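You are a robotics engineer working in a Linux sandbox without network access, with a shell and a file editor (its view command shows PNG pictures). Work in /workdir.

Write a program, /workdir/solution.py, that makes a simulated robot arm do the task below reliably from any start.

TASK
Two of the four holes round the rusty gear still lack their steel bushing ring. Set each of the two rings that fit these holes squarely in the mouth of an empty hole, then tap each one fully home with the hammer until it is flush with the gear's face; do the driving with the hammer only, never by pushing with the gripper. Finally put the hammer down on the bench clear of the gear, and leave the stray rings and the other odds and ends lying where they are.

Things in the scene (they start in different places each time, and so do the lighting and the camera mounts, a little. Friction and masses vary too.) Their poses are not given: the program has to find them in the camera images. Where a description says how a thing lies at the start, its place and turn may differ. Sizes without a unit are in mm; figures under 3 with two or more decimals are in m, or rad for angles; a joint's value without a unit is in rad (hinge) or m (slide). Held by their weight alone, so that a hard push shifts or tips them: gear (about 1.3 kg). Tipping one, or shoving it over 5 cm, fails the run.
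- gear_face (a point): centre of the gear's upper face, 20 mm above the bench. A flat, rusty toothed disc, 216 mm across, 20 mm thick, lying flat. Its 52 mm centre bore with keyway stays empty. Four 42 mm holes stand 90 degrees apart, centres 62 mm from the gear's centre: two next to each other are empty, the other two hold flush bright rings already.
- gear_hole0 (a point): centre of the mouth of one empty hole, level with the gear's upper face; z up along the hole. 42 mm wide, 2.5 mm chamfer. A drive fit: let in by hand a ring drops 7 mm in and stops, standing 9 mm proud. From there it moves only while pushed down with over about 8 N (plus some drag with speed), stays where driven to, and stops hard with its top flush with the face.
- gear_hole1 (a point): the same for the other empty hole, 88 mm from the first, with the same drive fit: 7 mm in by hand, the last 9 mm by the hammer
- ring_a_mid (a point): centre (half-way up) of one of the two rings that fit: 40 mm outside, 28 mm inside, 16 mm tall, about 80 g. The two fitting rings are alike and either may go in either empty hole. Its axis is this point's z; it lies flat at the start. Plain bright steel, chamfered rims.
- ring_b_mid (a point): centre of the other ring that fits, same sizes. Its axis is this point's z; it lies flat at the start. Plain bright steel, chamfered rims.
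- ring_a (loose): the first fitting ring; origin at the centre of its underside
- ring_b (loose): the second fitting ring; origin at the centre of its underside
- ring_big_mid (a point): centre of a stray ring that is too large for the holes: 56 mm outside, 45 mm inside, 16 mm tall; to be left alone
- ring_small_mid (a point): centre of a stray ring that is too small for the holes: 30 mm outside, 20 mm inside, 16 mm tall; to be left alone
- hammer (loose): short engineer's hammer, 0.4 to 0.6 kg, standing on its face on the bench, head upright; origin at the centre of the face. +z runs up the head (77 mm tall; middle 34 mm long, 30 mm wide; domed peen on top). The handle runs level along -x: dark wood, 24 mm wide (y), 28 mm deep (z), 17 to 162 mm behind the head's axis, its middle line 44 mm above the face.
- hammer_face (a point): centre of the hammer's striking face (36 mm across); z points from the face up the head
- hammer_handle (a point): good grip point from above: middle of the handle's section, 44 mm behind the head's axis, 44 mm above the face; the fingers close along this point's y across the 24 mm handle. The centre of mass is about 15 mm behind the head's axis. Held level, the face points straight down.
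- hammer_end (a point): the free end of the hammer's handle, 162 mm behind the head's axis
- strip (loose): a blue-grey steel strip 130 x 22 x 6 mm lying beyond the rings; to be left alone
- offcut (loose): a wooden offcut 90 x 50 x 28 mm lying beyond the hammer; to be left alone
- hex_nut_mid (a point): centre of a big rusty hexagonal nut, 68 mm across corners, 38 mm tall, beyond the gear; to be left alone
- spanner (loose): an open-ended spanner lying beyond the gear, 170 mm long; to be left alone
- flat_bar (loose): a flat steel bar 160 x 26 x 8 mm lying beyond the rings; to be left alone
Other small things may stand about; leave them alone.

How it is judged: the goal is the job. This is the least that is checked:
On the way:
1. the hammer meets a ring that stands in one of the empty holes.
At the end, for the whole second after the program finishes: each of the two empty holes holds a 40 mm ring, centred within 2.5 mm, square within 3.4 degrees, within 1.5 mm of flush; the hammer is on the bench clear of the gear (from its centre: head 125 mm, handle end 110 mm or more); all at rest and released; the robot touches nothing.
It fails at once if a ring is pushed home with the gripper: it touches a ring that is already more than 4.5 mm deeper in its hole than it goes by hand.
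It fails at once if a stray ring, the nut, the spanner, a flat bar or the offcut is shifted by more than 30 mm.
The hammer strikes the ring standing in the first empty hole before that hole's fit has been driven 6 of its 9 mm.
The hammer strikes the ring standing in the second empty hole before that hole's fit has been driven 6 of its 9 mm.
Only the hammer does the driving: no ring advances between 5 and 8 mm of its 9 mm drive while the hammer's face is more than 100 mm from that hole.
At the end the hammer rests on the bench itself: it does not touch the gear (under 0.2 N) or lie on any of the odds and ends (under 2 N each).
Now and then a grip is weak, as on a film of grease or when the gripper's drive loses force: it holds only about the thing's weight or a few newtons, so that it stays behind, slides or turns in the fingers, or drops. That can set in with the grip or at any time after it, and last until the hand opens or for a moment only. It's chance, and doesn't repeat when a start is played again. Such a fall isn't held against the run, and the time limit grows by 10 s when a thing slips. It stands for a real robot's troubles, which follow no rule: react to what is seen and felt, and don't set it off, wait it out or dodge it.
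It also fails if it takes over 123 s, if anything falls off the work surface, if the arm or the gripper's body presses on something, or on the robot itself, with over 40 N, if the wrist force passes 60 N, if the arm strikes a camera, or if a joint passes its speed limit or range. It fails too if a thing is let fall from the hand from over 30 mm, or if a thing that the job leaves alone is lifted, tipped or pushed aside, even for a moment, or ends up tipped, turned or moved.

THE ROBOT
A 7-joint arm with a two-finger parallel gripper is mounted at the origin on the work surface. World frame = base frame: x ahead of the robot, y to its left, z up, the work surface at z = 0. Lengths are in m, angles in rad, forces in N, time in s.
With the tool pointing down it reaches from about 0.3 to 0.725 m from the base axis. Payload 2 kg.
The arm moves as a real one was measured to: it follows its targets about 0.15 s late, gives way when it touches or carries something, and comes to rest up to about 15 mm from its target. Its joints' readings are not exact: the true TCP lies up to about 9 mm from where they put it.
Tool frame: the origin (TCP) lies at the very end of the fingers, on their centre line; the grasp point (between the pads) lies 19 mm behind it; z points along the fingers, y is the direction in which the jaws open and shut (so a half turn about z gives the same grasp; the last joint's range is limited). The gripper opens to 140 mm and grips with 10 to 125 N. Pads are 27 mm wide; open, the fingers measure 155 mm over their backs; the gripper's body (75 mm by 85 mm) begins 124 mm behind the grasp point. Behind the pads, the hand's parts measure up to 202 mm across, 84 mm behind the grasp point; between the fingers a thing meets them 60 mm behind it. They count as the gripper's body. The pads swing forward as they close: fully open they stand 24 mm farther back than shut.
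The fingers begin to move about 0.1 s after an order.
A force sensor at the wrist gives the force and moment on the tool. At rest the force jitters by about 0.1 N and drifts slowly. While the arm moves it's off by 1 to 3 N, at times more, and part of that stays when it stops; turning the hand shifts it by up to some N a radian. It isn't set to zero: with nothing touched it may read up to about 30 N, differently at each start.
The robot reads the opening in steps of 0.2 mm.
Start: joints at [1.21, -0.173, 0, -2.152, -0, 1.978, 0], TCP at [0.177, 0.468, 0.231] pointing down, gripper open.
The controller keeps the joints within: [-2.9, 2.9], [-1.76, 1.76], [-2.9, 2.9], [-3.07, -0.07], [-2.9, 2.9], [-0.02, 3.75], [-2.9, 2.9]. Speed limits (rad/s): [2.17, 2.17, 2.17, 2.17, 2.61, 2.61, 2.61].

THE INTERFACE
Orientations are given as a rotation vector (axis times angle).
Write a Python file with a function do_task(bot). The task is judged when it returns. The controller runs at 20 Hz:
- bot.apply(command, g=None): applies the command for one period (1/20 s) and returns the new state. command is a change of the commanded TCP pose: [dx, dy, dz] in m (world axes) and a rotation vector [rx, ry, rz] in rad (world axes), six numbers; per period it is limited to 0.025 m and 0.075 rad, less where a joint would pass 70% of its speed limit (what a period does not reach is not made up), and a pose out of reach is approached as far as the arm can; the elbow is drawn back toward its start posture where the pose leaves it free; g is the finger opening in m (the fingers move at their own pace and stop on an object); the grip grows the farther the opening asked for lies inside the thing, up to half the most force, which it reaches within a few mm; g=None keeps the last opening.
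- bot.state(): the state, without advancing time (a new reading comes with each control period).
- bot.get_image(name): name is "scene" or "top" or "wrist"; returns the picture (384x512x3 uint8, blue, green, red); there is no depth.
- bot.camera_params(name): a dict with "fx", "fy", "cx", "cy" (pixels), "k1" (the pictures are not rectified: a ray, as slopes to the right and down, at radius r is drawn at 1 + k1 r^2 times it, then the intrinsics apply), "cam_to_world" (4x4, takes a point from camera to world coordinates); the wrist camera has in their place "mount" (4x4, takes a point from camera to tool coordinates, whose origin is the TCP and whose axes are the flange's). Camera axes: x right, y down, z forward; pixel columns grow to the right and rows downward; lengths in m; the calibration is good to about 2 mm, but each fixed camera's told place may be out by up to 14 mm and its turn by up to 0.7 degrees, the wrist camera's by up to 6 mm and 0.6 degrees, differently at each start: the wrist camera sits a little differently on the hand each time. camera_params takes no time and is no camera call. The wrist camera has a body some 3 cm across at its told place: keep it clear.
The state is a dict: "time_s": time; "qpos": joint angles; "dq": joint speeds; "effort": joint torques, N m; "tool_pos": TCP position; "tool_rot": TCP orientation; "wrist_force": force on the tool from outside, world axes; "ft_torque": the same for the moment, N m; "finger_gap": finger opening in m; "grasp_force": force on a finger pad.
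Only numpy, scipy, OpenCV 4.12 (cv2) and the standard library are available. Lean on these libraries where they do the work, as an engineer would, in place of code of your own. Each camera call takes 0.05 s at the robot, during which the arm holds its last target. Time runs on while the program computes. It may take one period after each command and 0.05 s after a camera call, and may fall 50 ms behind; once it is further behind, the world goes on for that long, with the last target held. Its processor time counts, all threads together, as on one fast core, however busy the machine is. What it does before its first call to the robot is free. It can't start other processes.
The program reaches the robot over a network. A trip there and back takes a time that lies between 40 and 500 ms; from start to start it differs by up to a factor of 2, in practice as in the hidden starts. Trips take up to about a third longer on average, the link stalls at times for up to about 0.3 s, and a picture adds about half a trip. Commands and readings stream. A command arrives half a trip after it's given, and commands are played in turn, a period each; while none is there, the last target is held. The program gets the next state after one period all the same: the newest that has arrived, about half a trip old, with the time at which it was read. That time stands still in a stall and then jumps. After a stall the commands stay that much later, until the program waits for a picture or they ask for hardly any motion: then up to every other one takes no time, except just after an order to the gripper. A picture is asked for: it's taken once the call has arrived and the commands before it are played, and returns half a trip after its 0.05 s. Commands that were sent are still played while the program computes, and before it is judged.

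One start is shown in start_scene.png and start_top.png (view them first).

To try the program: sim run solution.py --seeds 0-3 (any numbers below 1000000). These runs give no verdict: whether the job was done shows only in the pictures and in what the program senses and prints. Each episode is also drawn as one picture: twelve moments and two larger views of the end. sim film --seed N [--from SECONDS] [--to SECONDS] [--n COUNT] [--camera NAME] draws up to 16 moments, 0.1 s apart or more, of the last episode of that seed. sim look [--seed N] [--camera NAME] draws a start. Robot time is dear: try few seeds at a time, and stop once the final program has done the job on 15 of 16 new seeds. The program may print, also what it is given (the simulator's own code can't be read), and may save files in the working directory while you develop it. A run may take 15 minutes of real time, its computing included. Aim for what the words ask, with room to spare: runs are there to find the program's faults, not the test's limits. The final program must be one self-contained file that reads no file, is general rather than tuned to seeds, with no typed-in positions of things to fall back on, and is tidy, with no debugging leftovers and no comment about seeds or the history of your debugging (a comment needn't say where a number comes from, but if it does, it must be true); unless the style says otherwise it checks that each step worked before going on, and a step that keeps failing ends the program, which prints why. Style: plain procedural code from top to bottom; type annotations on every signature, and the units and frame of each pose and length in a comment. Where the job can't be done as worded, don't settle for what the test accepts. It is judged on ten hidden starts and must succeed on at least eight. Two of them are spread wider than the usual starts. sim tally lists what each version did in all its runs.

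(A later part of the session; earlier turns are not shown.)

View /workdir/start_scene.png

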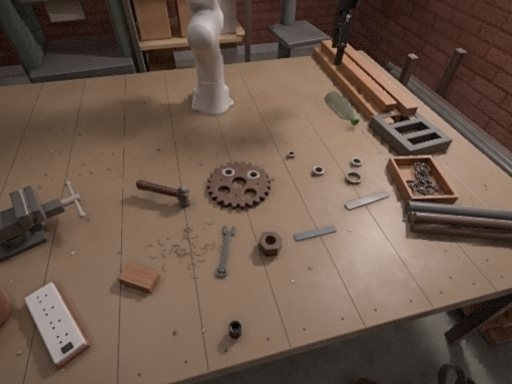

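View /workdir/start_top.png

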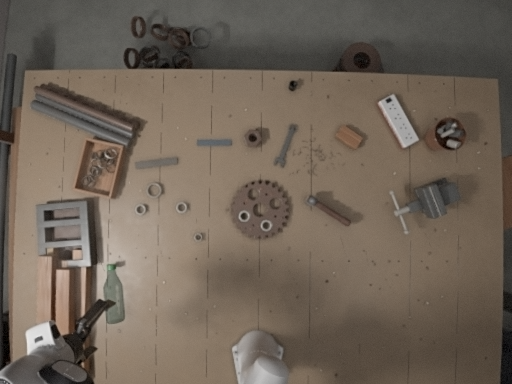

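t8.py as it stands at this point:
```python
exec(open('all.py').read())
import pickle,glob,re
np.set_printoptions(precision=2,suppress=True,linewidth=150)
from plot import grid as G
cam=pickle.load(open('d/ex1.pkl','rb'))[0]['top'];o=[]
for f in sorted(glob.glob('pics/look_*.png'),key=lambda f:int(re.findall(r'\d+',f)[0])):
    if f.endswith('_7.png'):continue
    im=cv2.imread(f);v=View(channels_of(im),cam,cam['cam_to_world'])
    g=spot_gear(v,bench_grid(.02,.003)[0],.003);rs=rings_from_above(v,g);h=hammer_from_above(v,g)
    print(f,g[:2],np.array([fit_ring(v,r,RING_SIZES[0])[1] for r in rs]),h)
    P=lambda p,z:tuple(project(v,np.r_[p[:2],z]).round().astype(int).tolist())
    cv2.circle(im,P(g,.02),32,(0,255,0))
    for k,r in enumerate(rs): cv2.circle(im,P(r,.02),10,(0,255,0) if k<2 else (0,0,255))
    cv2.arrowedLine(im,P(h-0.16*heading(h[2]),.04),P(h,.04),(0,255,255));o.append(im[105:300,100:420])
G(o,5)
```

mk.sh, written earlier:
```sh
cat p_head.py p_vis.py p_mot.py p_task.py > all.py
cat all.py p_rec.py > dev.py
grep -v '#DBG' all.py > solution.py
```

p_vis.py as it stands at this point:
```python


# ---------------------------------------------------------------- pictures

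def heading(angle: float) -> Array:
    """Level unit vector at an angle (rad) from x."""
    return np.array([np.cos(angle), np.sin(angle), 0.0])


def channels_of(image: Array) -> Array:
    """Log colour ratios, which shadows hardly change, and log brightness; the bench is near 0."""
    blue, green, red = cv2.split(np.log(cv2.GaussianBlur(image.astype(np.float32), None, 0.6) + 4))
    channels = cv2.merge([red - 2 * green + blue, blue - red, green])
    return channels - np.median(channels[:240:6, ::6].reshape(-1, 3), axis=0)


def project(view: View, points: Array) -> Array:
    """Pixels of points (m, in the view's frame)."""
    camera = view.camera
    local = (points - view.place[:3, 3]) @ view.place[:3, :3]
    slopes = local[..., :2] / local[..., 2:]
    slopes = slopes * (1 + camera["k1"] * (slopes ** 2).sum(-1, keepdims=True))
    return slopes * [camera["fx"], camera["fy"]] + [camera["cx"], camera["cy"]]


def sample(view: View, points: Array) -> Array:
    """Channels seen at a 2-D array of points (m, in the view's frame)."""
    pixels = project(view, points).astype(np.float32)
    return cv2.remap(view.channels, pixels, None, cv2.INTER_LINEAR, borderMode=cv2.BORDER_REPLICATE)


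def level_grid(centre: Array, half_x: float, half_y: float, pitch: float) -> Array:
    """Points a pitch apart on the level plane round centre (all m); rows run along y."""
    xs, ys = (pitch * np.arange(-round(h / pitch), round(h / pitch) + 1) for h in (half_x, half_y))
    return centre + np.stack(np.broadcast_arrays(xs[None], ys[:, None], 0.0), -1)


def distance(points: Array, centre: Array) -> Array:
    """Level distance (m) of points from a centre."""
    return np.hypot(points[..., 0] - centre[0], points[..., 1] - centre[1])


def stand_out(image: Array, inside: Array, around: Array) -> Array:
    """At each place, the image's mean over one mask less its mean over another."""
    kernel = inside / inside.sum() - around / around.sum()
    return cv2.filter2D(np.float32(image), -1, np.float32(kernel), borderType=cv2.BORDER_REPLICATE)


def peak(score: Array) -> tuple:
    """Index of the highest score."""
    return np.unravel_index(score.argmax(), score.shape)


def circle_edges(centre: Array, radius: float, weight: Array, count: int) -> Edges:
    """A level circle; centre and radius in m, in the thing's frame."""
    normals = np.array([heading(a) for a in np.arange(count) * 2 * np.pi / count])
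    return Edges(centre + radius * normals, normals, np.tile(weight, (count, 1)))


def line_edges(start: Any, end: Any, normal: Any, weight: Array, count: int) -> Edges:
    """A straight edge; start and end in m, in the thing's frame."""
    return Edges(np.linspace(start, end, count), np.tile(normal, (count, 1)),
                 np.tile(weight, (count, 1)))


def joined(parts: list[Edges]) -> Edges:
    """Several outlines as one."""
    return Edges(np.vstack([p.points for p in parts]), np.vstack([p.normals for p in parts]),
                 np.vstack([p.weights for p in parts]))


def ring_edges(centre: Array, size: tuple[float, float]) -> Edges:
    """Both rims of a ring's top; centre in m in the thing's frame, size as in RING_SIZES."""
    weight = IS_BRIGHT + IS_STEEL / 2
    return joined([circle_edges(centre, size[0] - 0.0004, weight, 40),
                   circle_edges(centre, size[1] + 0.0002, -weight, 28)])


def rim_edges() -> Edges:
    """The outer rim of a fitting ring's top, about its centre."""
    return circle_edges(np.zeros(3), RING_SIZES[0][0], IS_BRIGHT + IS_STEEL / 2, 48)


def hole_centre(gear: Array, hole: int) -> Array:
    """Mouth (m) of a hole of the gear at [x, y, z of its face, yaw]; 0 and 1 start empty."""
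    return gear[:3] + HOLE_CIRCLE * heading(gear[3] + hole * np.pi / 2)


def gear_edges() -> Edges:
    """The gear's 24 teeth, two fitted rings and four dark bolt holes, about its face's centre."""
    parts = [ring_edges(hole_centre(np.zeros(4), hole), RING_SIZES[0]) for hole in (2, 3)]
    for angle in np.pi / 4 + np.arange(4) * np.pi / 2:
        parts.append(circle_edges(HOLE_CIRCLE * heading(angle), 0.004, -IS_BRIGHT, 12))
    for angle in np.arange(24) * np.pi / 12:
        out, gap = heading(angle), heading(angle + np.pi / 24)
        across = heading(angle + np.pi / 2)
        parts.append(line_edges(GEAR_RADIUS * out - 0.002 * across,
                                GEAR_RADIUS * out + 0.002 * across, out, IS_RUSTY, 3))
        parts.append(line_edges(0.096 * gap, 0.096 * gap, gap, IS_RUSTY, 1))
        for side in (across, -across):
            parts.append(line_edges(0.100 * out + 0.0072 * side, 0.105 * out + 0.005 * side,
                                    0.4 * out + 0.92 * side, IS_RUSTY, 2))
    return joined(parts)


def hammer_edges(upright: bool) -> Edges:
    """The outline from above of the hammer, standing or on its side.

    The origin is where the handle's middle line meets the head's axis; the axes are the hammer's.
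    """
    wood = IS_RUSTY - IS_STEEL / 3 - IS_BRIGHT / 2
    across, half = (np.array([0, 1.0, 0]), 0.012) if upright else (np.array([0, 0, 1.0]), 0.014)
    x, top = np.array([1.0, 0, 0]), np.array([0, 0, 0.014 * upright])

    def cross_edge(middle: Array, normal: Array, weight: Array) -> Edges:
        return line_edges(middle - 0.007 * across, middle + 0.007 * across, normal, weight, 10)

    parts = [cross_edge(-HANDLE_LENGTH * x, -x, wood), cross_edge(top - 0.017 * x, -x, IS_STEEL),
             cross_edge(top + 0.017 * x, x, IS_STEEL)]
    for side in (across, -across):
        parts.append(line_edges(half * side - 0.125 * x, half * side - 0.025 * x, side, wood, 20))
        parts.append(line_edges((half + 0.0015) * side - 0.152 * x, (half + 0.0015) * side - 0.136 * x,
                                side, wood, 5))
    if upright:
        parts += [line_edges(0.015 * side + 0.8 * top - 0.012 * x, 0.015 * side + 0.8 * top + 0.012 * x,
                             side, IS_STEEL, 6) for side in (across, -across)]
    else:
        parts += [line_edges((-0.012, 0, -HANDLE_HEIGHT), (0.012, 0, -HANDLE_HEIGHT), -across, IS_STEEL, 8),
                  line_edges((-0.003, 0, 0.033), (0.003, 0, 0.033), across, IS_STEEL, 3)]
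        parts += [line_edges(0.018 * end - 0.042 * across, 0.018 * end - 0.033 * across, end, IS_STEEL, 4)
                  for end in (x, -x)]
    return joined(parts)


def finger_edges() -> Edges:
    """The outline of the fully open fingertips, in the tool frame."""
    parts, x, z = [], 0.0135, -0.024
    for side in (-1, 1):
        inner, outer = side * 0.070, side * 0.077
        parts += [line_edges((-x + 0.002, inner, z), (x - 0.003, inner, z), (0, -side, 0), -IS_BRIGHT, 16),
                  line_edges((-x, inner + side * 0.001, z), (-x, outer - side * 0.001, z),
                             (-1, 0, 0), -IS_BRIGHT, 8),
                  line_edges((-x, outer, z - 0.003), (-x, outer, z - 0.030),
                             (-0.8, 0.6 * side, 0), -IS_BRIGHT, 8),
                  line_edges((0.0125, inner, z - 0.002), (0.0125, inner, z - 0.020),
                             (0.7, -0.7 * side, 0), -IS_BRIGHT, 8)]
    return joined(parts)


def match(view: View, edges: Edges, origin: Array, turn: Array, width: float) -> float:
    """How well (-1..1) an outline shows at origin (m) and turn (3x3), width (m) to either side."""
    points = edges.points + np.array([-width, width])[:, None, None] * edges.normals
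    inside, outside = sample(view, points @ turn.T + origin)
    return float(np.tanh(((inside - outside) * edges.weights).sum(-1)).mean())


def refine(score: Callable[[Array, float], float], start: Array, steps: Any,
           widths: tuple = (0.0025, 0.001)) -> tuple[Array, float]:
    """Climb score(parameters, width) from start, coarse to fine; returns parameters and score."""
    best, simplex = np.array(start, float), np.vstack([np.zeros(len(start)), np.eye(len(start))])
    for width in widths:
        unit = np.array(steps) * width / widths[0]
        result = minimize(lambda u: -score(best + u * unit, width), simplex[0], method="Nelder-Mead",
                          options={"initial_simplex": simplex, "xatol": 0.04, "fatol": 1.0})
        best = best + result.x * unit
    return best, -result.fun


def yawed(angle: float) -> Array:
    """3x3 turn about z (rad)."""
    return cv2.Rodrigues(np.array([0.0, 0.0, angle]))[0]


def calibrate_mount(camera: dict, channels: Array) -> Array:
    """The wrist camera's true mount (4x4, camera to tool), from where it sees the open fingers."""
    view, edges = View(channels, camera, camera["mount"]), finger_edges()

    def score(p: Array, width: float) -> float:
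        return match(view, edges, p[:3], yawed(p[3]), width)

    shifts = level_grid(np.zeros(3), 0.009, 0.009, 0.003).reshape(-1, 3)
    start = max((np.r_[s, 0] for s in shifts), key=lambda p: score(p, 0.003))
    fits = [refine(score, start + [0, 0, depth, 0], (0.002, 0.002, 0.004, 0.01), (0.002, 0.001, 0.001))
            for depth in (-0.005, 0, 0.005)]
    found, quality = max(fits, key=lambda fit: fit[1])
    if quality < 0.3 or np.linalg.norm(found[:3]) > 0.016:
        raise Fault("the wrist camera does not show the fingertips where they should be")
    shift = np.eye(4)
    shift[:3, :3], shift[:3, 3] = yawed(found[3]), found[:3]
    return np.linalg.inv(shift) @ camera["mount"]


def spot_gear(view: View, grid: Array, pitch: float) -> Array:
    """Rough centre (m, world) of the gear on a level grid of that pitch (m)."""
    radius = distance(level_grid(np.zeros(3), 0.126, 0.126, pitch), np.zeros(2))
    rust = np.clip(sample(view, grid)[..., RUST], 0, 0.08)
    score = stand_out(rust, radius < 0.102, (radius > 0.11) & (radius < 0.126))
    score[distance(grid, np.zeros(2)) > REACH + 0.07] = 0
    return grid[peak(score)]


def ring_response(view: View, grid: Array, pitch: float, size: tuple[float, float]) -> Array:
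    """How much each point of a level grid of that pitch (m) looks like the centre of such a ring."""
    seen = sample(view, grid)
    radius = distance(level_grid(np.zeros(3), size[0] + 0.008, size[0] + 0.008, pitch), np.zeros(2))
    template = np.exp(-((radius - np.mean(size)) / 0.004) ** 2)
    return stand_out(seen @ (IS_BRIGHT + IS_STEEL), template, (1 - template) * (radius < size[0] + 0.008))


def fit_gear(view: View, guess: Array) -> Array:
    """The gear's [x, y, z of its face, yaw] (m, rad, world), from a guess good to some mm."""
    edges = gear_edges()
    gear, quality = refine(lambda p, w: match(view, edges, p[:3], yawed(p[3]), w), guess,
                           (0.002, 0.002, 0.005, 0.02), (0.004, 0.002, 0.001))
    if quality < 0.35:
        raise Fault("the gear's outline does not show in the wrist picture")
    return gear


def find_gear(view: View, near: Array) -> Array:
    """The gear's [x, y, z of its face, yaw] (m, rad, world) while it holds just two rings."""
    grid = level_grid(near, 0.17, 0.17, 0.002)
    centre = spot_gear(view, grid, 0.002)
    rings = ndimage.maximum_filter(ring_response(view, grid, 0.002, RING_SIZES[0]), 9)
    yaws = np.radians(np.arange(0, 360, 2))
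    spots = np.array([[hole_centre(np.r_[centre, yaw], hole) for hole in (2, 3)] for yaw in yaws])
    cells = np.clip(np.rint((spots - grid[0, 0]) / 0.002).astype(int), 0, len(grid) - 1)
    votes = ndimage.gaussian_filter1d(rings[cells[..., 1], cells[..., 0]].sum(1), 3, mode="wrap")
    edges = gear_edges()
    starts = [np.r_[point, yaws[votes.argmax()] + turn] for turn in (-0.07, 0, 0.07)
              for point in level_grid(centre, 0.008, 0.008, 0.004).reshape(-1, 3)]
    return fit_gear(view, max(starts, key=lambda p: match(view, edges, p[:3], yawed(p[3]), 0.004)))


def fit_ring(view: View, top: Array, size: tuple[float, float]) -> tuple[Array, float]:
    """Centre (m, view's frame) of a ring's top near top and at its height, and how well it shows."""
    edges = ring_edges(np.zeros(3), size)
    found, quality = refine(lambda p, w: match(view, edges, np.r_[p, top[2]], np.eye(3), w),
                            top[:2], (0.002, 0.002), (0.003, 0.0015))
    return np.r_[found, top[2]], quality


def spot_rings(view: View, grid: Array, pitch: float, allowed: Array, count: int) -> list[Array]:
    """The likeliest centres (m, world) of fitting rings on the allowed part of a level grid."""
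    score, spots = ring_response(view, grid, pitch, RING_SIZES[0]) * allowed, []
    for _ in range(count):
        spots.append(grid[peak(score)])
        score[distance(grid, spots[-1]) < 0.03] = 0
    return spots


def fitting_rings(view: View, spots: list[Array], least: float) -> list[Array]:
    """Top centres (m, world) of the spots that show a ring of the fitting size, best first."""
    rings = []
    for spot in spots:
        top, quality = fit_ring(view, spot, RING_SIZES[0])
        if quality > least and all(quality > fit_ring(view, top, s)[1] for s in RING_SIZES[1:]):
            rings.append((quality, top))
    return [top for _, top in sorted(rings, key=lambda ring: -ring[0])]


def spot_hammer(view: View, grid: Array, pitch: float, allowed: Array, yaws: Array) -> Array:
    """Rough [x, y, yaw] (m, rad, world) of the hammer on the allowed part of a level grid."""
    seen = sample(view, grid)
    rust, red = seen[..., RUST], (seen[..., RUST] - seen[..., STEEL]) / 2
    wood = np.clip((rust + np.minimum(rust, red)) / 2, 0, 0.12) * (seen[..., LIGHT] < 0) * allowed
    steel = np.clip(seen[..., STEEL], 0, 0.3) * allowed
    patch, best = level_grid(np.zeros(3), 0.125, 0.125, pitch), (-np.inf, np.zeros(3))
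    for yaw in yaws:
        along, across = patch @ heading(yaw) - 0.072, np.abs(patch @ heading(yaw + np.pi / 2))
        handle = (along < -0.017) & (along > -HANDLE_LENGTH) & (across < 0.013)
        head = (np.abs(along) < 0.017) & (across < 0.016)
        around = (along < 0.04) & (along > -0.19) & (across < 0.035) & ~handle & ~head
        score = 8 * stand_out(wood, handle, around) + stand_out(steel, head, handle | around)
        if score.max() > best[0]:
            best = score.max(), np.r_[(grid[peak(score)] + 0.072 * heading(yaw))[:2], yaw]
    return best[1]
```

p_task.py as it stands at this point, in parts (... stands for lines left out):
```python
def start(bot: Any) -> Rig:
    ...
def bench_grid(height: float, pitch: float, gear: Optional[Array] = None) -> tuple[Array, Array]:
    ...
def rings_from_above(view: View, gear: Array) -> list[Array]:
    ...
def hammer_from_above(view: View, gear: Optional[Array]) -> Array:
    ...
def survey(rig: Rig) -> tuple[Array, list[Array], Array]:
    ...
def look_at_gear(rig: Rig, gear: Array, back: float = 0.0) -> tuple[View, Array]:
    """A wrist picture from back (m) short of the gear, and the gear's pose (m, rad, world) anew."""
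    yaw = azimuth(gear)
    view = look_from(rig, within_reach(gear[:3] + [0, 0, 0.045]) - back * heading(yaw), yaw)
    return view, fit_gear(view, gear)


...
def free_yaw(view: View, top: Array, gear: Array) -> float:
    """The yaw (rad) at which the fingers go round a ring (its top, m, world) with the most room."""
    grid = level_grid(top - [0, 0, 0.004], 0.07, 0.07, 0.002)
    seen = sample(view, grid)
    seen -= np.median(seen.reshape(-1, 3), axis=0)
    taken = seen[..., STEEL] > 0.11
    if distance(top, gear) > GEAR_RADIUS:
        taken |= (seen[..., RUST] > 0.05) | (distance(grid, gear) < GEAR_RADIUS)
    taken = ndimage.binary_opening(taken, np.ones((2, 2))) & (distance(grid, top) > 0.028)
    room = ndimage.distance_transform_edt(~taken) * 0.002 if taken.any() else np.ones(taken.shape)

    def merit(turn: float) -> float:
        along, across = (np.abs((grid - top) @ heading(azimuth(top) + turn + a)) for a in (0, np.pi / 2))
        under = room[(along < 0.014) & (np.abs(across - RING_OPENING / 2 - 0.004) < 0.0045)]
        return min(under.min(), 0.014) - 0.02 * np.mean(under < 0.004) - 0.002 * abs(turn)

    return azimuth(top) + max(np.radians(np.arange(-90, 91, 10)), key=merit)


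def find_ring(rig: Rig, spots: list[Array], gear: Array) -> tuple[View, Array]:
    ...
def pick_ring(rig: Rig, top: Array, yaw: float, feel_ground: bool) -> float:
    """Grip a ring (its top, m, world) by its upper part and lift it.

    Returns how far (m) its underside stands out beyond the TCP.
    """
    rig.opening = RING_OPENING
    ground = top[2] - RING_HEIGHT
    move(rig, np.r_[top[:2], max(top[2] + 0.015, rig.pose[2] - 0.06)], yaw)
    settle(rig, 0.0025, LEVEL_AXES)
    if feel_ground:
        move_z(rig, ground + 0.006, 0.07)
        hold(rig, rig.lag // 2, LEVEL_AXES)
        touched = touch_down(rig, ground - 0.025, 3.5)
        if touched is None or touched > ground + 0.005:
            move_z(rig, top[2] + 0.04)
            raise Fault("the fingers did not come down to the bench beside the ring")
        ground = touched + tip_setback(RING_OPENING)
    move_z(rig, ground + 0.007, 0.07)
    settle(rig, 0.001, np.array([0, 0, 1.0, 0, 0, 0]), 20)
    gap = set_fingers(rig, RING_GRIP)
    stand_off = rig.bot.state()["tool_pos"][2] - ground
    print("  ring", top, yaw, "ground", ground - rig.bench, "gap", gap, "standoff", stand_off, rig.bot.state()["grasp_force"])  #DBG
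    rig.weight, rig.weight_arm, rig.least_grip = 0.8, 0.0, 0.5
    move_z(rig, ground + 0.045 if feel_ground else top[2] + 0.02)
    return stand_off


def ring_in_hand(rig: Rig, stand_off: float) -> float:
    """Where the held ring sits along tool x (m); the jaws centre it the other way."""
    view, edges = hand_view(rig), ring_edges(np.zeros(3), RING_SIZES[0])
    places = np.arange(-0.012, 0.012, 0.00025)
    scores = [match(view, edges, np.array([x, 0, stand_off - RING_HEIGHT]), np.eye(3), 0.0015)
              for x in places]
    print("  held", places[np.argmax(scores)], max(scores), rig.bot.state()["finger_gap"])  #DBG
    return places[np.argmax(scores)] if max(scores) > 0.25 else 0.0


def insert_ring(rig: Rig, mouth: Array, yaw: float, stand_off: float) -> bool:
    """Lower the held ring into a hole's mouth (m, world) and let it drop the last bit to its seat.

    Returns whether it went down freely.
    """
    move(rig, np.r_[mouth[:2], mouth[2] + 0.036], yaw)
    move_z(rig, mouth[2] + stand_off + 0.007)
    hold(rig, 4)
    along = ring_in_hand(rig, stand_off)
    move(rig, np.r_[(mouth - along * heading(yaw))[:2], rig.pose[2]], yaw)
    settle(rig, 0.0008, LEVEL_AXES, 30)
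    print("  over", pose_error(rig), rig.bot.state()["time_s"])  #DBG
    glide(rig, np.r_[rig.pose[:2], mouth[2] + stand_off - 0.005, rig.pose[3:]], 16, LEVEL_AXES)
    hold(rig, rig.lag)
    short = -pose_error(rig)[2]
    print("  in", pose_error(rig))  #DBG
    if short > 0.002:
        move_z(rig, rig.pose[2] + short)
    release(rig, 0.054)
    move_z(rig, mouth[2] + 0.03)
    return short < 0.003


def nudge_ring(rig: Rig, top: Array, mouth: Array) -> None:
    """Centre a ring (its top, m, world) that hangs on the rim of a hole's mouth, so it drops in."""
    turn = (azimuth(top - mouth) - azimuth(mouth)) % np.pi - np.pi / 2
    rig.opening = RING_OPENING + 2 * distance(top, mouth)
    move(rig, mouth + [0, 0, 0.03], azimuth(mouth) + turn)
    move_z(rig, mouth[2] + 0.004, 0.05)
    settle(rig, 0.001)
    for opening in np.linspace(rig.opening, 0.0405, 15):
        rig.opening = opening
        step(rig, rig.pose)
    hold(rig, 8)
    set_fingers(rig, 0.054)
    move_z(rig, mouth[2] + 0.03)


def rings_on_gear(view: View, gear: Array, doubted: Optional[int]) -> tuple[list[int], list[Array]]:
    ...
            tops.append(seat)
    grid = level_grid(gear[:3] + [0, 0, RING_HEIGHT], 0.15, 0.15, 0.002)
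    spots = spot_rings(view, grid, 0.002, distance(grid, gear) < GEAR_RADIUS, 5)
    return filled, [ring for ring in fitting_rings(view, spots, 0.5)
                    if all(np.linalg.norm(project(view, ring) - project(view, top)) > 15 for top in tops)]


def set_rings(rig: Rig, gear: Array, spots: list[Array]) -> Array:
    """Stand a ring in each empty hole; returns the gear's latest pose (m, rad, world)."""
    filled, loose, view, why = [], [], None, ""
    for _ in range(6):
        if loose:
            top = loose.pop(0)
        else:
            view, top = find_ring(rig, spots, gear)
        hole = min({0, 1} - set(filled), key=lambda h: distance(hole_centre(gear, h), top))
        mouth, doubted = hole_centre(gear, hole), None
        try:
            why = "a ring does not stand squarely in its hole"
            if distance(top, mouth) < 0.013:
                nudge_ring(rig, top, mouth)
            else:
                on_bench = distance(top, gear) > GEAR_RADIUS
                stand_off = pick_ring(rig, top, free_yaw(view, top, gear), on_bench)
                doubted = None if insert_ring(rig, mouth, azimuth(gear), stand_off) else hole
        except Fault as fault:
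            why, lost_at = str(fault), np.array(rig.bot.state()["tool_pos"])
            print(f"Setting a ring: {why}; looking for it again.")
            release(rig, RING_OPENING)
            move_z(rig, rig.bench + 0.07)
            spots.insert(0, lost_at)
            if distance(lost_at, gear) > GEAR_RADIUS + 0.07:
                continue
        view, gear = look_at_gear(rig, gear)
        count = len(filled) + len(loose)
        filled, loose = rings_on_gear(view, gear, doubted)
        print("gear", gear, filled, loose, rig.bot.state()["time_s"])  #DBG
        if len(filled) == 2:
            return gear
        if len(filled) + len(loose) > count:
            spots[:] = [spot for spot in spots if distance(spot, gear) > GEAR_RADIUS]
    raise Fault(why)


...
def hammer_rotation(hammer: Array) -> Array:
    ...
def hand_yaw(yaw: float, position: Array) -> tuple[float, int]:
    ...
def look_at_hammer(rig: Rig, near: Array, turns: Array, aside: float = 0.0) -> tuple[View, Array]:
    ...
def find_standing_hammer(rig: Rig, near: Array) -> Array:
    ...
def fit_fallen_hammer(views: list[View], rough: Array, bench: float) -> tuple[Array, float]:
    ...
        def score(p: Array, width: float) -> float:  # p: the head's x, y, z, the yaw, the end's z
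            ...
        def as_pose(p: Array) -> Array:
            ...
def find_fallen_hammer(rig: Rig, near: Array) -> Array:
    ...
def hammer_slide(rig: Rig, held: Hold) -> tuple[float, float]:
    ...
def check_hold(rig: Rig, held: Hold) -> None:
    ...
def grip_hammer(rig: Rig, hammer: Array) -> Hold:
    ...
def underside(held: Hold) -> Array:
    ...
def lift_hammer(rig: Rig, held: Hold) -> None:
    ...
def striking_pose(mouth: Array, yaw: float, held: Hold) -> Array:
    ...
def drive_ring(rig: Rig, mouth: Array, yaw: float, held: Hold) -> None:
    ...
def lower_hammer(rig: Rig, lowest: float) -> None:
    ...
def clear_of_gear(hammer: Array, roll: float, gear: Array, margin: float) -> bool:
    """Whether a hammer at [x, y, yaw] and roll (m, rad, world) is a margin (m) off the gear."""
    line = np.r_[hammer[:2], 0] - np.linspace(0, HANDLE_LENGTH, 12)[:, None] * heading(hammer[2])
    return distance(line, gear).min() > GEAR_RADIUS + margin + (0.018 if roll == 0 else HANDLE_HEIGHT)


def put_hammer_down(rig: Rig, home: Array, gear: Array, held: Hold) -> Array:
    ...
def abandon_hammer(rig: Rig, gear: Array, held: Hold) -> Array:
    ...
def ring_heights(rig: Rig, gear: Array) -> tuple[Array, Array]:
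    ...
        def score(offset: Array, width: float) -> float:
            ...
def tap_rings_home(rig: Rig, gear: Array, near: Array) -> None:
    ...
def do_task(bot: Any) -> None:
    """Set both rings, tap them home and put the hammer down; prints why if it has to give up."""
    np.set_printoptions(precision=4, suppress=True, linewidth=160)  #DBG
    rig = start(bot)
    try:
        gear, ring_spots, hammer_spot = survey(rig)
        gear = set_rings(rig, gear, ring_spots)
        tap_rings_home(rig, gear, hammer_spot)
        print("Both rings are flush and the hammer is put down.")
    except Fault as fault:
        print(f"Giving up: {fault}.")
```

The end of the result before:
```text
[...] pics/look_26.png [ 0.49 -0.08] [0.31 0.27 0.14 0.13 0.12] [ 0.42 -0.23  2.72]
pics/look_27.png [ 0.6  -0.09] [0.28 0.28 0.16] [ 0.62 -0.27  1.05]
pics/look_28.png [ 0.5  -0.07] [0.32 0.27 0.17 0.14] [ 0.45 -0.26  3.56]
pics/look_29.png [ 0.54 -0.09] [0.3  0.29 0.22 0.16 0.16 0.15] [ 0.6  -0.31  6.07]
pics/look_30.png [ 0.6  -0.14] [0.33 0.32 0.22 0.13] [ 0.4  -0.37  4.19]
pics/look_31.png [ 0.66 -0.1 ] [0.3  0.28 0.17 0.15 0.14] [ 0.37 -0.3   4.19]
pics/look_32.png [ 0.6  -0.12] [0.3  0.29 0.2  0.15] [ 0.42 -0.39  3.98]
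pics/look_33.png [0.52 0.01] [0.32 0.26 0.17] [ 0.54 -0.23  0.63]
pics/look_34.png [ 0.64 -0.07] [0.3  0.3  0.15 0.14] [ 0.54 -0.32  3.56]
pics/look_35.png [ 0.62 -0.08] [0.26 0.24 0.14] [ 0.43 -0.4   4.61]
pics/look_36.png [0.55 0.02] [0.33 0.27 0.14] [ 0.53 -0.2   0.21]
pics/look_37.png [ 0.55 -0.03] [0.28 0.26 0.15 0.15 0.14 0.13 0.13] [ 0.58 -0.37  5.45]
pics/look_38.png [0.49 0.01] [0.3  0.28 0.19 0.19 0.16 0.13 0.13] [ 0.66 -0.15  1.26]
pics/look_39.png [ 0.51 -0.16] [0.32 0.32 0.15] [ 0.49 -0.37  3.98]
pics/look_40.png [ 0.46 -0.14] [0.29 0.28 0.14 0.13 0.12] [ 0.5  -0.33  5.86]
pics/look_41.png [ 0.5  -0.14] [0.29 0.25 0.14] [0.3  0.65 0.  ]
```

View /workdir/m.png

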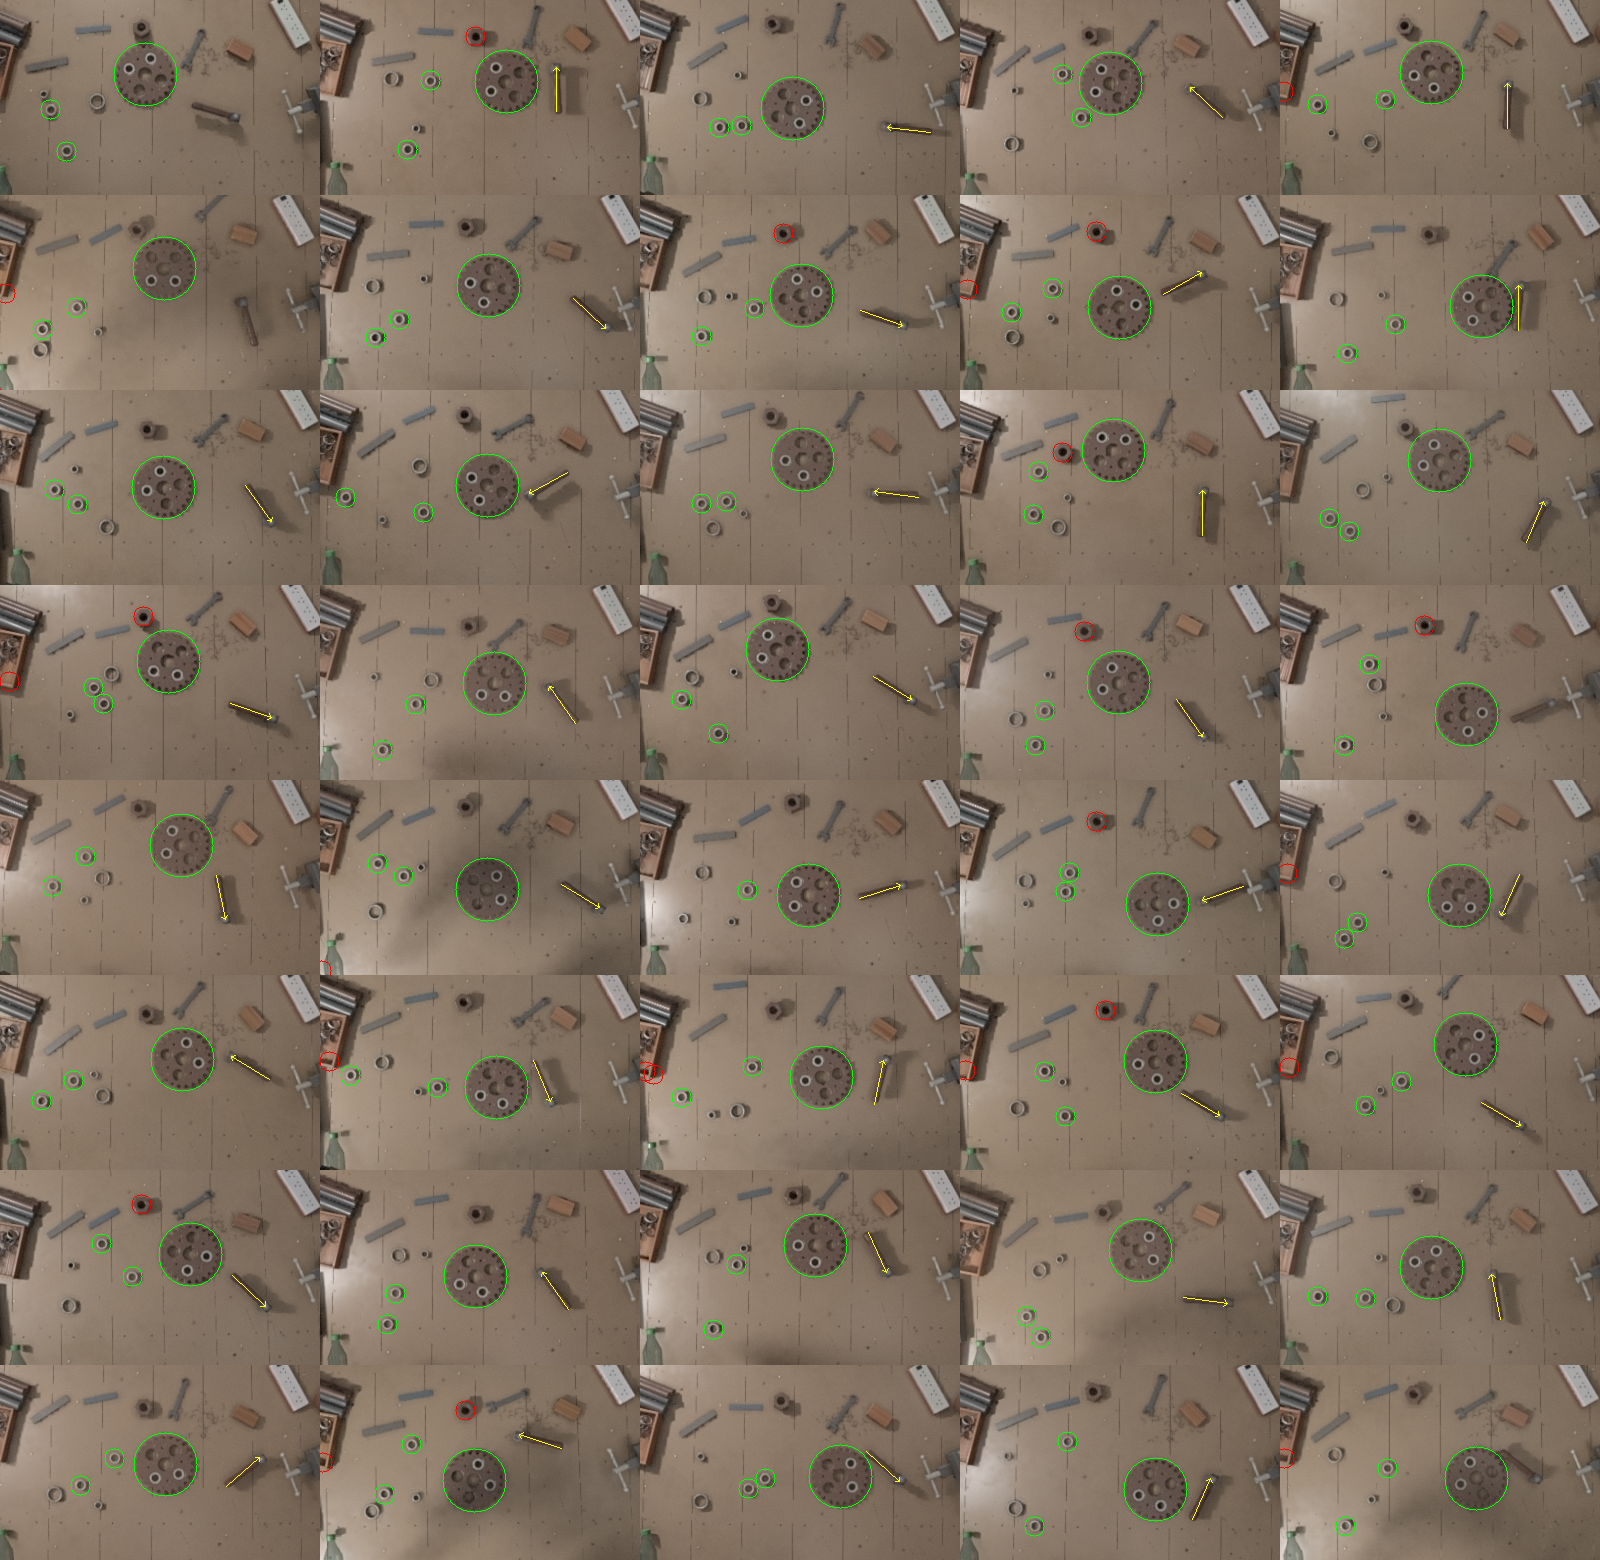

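```bash
cd /workdir; python - <<'E'
s=open('p_vis.py').read()
s=s.replace('''    patch, best = level_grid''','''    clutter = np.float32(np.clip(np.abs(seen[..., STEEL]), 0, 0.25) * allowed)
    patch, best = level_grid''')
s=s.replace('''stand_out(steel, head, handle | around)
''','''stand_out(steel, head, handle | around)
        score -= 3 * cv2.filter2D(clutter, -1, np.float32(around / around.sum()))
''')
s=s.replace("        if score.max() > best[0]:","        SC.append(score)  #DBG\n        if score.max() > best[0]:").replace("def spot_hammer","SC = []  #DBG\ndef spot_hammer")
open('p_vis.py','w').write(s)
s=open('p_task.py').read()
s=s.replace("taken = seen[..., STEEL] > 0.11","taken = np.abs(seen[..., STEEL]) > 0.11")
s=s.replace("move_z(rig, ground + 0.045 if feel_ground else top[2] + 0.02)","move_z(rig, rig.bench + RING_CARRY)")
s=s.replace("move(rig, np.r_[mouth[:2], mouth[2] + 0.036], yaw)","move(rig, np.r_[mouth[:2], rig.bench + RING_CARRY], yaw)")
s=s.replace("    move_z(rig, mouth[2] + 0.03)\n","    move_z(rig, rig.bench + HAND_CLEAR)\n").replace("move_z(rig, rig.bench + 0.07)","move_z(rig, rig.bench + HAND_CLEAR)")
s=s.replace('''def ring_in_hand''','''def hammer_line(hammer: Array) -> Array:
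    """Points (m, world) from head to handle end of a hammer at [x, y, yaw] (m, rad, world)."""
    return np.r_[hammer[:2], 0] - np.linspace(0, HANDLE_LENGTH, 12)[:, None] * heading(hammer[2])


def insertion_yaw(mouth: Array, gear: Array, hammer: Array) -> float:
    """The yaw (rad) the gear is looked at with, unless a finger would then come near the hammer."""
    line = hammer_line(hammer)

    def merit(yaw: float) -> float:
        room = min(distance(line, mouth + out * heading(yaw + np.pi / 2)).min() for out in (-0.04, 0.04))
        return min(room, 0.055) - 0.005 * abs(yaw - azimuth(gear))

    return max(azimuth(gear) + np.radians(np.arange(-90, 91, 15)), key=merit)


def ring_in_hand''')
s=s.replace("    line = np.r_[hammer[:2], 0] - np.linspace(0, HANDLE_LENGTH, 12)[:, None] * heading(hammer[2])\n    return distance(line, gear).min() > GEAR_RADIUS + margin + (0.018 if roll == 0 else HANDLE_HEIGHT)","    spread = 0.018 if roll == 0 else HANDLE_HEIGHT\n    return distance(hammer_line(hammer), gear).min() > GEAR_RADIUS + spread + margin")
s=s.replace("def set_rings(rig: Rig, gear: Array, spots: list[Array]) -> Array:","def set_rings(rig: Rig, gear: Array, spots: list[Array], hammer: Array) -> Array:")
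s=s.replace("doubted = None if insert_ring(rig, mouth, azimuth(gear), stand_off) else hole","went_in = insert_ring(rig, mouth, insertion_yaw(mouth, gear, hammer), stand_off)\n                doubted = None if went_in else hole")
s=s.replace("set_rings(rig, gear, ring_spots)","set_rings(rig, gear, ring_spots, hammer_spot)")
s=s.replace("gear[:3] + [0, 0, 0.045]","gear[:3] + [0, 0, 0.05]")
open('p_task.py','w').write(s)
s=open('p_head.py').read()
s=s.replace("REACH = ","RING_CARRY, HAND_CLEAR = 0.058, 0.075  # TCP heights that clear the nut, and the hammer\nREACH = ")
open('p_head.py','w').write(s)
s=open('t8.py').read()
s=s.replace("    print(f,","    S=np.max(SC,0);SC.clear();gr=bench_grid(.044,.005)[0];print(round(S.max(),2),round(S[distance(gr,h)>.2].max(),2),end=' ')\n    print(f,");open('t8.py','w').write(s)
E
sh mk.sh; python t8.py | awk '{print $1,$2,$3,$(NF-3),$(NF-2),$(NF-1),$NF}' | column -c 160; sed -i '/^SC = \|SC.append/d' p_vis.py; sh mk.sh; sim run dev.py --seeds 2,3,40
```

```text
seed 2: ran (77.51 s, 0.69 s of it while the program computed)
  peaks (forces smoothed over 0.04 s; joint_speed as a share of its limit): {'wrist_N': 21.62, 'joint_speed': 0.35}
  printed:
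    d/r_97959.pkl
    survey 0.2833333333333334 [ 0.6081 -0.0839  0.0224  3.7391] [-0.0741  0.0174 -0.2229] [-0.0029 -0.0059  0.    ] [array([0.3652, 0.2839, 0.016 ]), array([0.6165, 0.2023, 0.016 ]), array([0.7818, 0.0338, 0.016 ]), array([0.3067, 0.7212, 0.016 ])] [ 0.662 -0.255  0.   ]
      ring [0.3646 0.2766 0.0184] 0.6490876021548226 ground 0.00010700813160454542 gap 0.035739 standoff 0.007098974457543466 45.59573593595032
      held -0.0017499999999999911 0.5664638620107888 0.035739
      over [-0.0003 -0.0006  0.0003 -0.0019  0.0009 -0.0009] 19.9083
      in [ 0.0014 -0.0015 -0.0021 -0.0017 -0.0026  0.0004]
      seat 0 [-0.0003  0.0004] 0.9796404518321822
      seat 1 [ 0.0049 -0.0108] 0.07299425179603823
    gear [ 0.609  -0.0834  0.0224  3.7405] [0] [] 24.6
      ring [0.6146 0.1928 0.0184] 0.3040297496115628 ground 0.0011072940729287446 gap 0.035739 standoff 0.007199352473570338 46.03857453141245
      held -0.002749999999999992 0.6066233532278064 0.035739
      over [-0.0001 -0.0006 -0.0007 -0.0002  0.003  -0.0015] 37.3917
      in [ 0.0017  0.0001 -0.0026 -0.0002 -0.0046 -0.0007]
      seat 0 [-0.0002  0.0002] 0.9821796934916424
      seat 1 [-0.0014  0.0006] 0.8786344493238119
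    gear [ 0.609  -0.0834  0.0224  3.7393] [0, 1] [] 41.9583
    hammer [ 0.6524 -0.2641  0.0509] 0.8204732836449355 44.475
    grip 0.022154 61.11552413102906 [ 0.0409 -0.0002 -0.0196  1.    ] 1 47.775
      inhand 0.0015 0.76
      inhand 0.0015 0.76
      inhand 0.0015 0.7
    over [ 0.0003 -0.0011 -0.0005  0.0008 -0.0012 -0.0031] 52.3333
      tap [-0.0007  0.0008  0.0029] 7 0.8
      tap [-0.0013  0.     -0.0008] 8 0.9
      tap [-0.0012 -0.0002 -0.0016] 25 2.5
      tap [ 0.0025 -0.0009 -0.0014] 12 1.0
      tap [ 0.001  -0.0005 -0.0014] 14 1.4
      inhand 0.0015 0.71
      inhand 0.0015 0.63
    over [-0.0011 -0.0001  0.0006 -0.0012  0.0009 -0.0012] 61.0167
      tap [-0.0019  0.0007  0.0032] 8 0.8
      tap [-0.0015  0.0007 -0.0007] 8 0.9
      tap [ 0.0018 -0.0001 -0.0012] 13 1.4
      tap [ 0.0011 -0.     -0.001 ] 12 1.2
      inhand 0.0015 0.66
    down 0.026656405235842832 0.01484472621555509 69.775
    final 0 [0.0006 0.0005 0.0003] 0.9371291331888345 75.975
    final 1 [ 0.0011  0.     -0.0005] 0.7276898002486961 75.975
    Both rings are flush and the hammer is put down.
seed 3: ran (75.86 s, 0.62 s of it while the program computed)
  peaks (forces smoothed over 0.04 s; joint_speed as a share of its limit): {'wrist_N': 18.36, 'joint_speed': 0.6}
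  printed:
    d/r_87567.pkl
    survey 0.2388666666666667 [0.5011 0.0128 0.0217 0.5272] [-0.0695  0.0154 -0.2193] [0.0071 0.0038 0.    ] [array([0.4285, 0.1966, 0.016 ]), array([0.42  , 0.2795, 0.016 ])] [ 0.4325 -0.3484  1.4661]
      ring [0.4366 0.2007 0.0177] 0.4308902919524501 ground 0.0009230351252637846 gap 0.035739 standoff 0.007175139331540983 47.39782181495684
      held -0.002749999999999992 0.6094665231761753 0.035739
      over [-0.0001 -0.0007  0.0003 -0.002   0.0004  0.0005] 16.4333
      in [ 0.0003 -0.0013 -0.0022  0.0005 -0.0008 -0.0021]
      seat 0 [ 0.0098 -0.0252] 0.10278357510580817
      seat 1 [-0.0009  0.    ] 0.945960494913439
    gear [0.5012 0.0133 0.0216 0.5289] [1] [] 20.8583
      ring [0.4281 0.2847 0.0177] 0.5869194167562297 ground 0.0010548963750932339 gap 0.035739 standoff 0.007151304886682926 45.417464344298466
      held -0.0022499999999999916 0.615519247393338 0.035739
      over [-0.0003 -0.0006  0.     -0.0018  0.0014 -0.001 ] 33.4083
      in [ 0.0009  0.0006  0.0001  0.001  -0.0027  0.0003]
      seat 0 [-0.0005 -0.0011] 0.9096701753739365
      seat 1 [-0.001  0.   ] 0.9445602157362575
    gear [0.5014 0.0133 0.0218 0.5301] [0, 1] [] 37.55
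    hammer [ 0.4329 -0.3439  1.473 ] 0.8162011503080272 41.0333
    grip 0.022154 61.35894298553467 [ 0.0399 -0.0001 -0.0194  1.    ] 1 44.2333
      inhand 0.0015 0.65
      inhand 0.001 0.67
      inhand -0.0005 0.6
    over [-0.0006  0.     -0.0001 -0.0011  0.0017 -0.0026] 49.9167
      tap [-0.0007 -0.0004  0.0066] 8 0.9
      tap [-0.0023 -0.0007  0.0054] 26 3.4
      tap [-0.001  -0.0003  0.0049] 32 4.0
      tap [ 0.0006 -0.0001  0.0052] 24 3.1
      inhand 0.0005 0.59
      inhand 0.0 0.73
    over [-0.0007  0.0004  0.0005  0.0007 -0.0003  0.0009] 57.55
      tap [0.0024 0.0001 0.0058] 10 1.0
      tap [-0.0025 -0.0009  0.0046] 28 3.4
      tap [-0.0017 -0.0004  0.0046] 26 3.3
      tap [0.0009 0.0001 0.0045] 30 3.3
      inhand 0.0 0.76
    down 0.031432630939429926 0.014247963426152834 67.3833
    final 0 [ 0.0015 -0.0002 -0.0012] 0.6465751696325299 74.35
    final 1 [ 0.0008 -0.0002 -0.0005] 0.9340392650038213 74.35
    Both rings are flush and the hammer is put down.
seed 40: ran (49.02 s, 0.58 s of it while the program computed)
  peaks (forces smoothed over 0.04 s; joint_speed as a share of its limit): {'wrist_N': 13.32, 'joint_speed': 0.37}
  printed:
    d/r_33706.pkl
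    survey 0.27220000000000005 [ 0.4998 -0.1367  0.0206  3.5324] [-0.0708  0.0106 -0.2258] [0.0208 0.0013 0.    ] [array([0.5174, 0.1802, 0.016 ]), array([0.3124, 0.3324, 0.016 ]), array([0.5558, 0.5562, 0.016 ])] [0.302 0.66  0.   ]
      ring [0.5406 0.1893 0.0166] 0.33682364431949474 ground 0.002442908446598311 gap 0.035739 standoff 0.007270033634559924 46.79122603760334
      held -0.002499999999999992 0.6100399063657925 0.035739
      over [-0.0004 -0.0006 -0.0002 -0.0006  0.002  -0.0015] 18.7833
      in [ 0.0022 -0.0018  0.     -0.0015 -0.0063 -0.001 ]
      seat 0 [0.     0.0003] 0.9830655836657746
      seat 1 [ 0.0015 -0.012 ] 0.16661856495482935
    gear [ 0.5002 -0.1366  0.0207  3.5327] [0] [] 23.0667
      ring [0.3326 0.3473 0.0166] 0.8070268745122576 ground 0.0019153155166892893 gap 0.035739 standoff 0.007167525404293145 46.96813970716903
      held -0.002499999999999992 0.6149595060647104 0.037202
      over [-0.0004 -0.0006  0.0002 -0.0017  0.0012 -0.001 ] 38.35
      in [ 0.0015  0.     -0.0008 -0.0002 -0.0029  0.0004]
      seat 0 [-0.0001  0.0005] 0.985397911229786
      seat 1 [ 0.0007 -0.0002] 0.8595471934623706
    gear [ 0.5007 -0.1368  0.0208  3.5342] [0, 1] [] 42.6083
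    hammer [ 0.3203  0.6331 -0.2527] 0.22809253901797136 47.5167
    Giving up: the hammer does not show where it was expected.
seed 2 drawn, picture: /workdir/pics/film_12_2.png
seed 3 drawn, picture: /workdir/pics/film_12_3.png
seed 40 drawn, picture: /workdir/pics/film_12_40.png
3 run
bash: column: command not found
```

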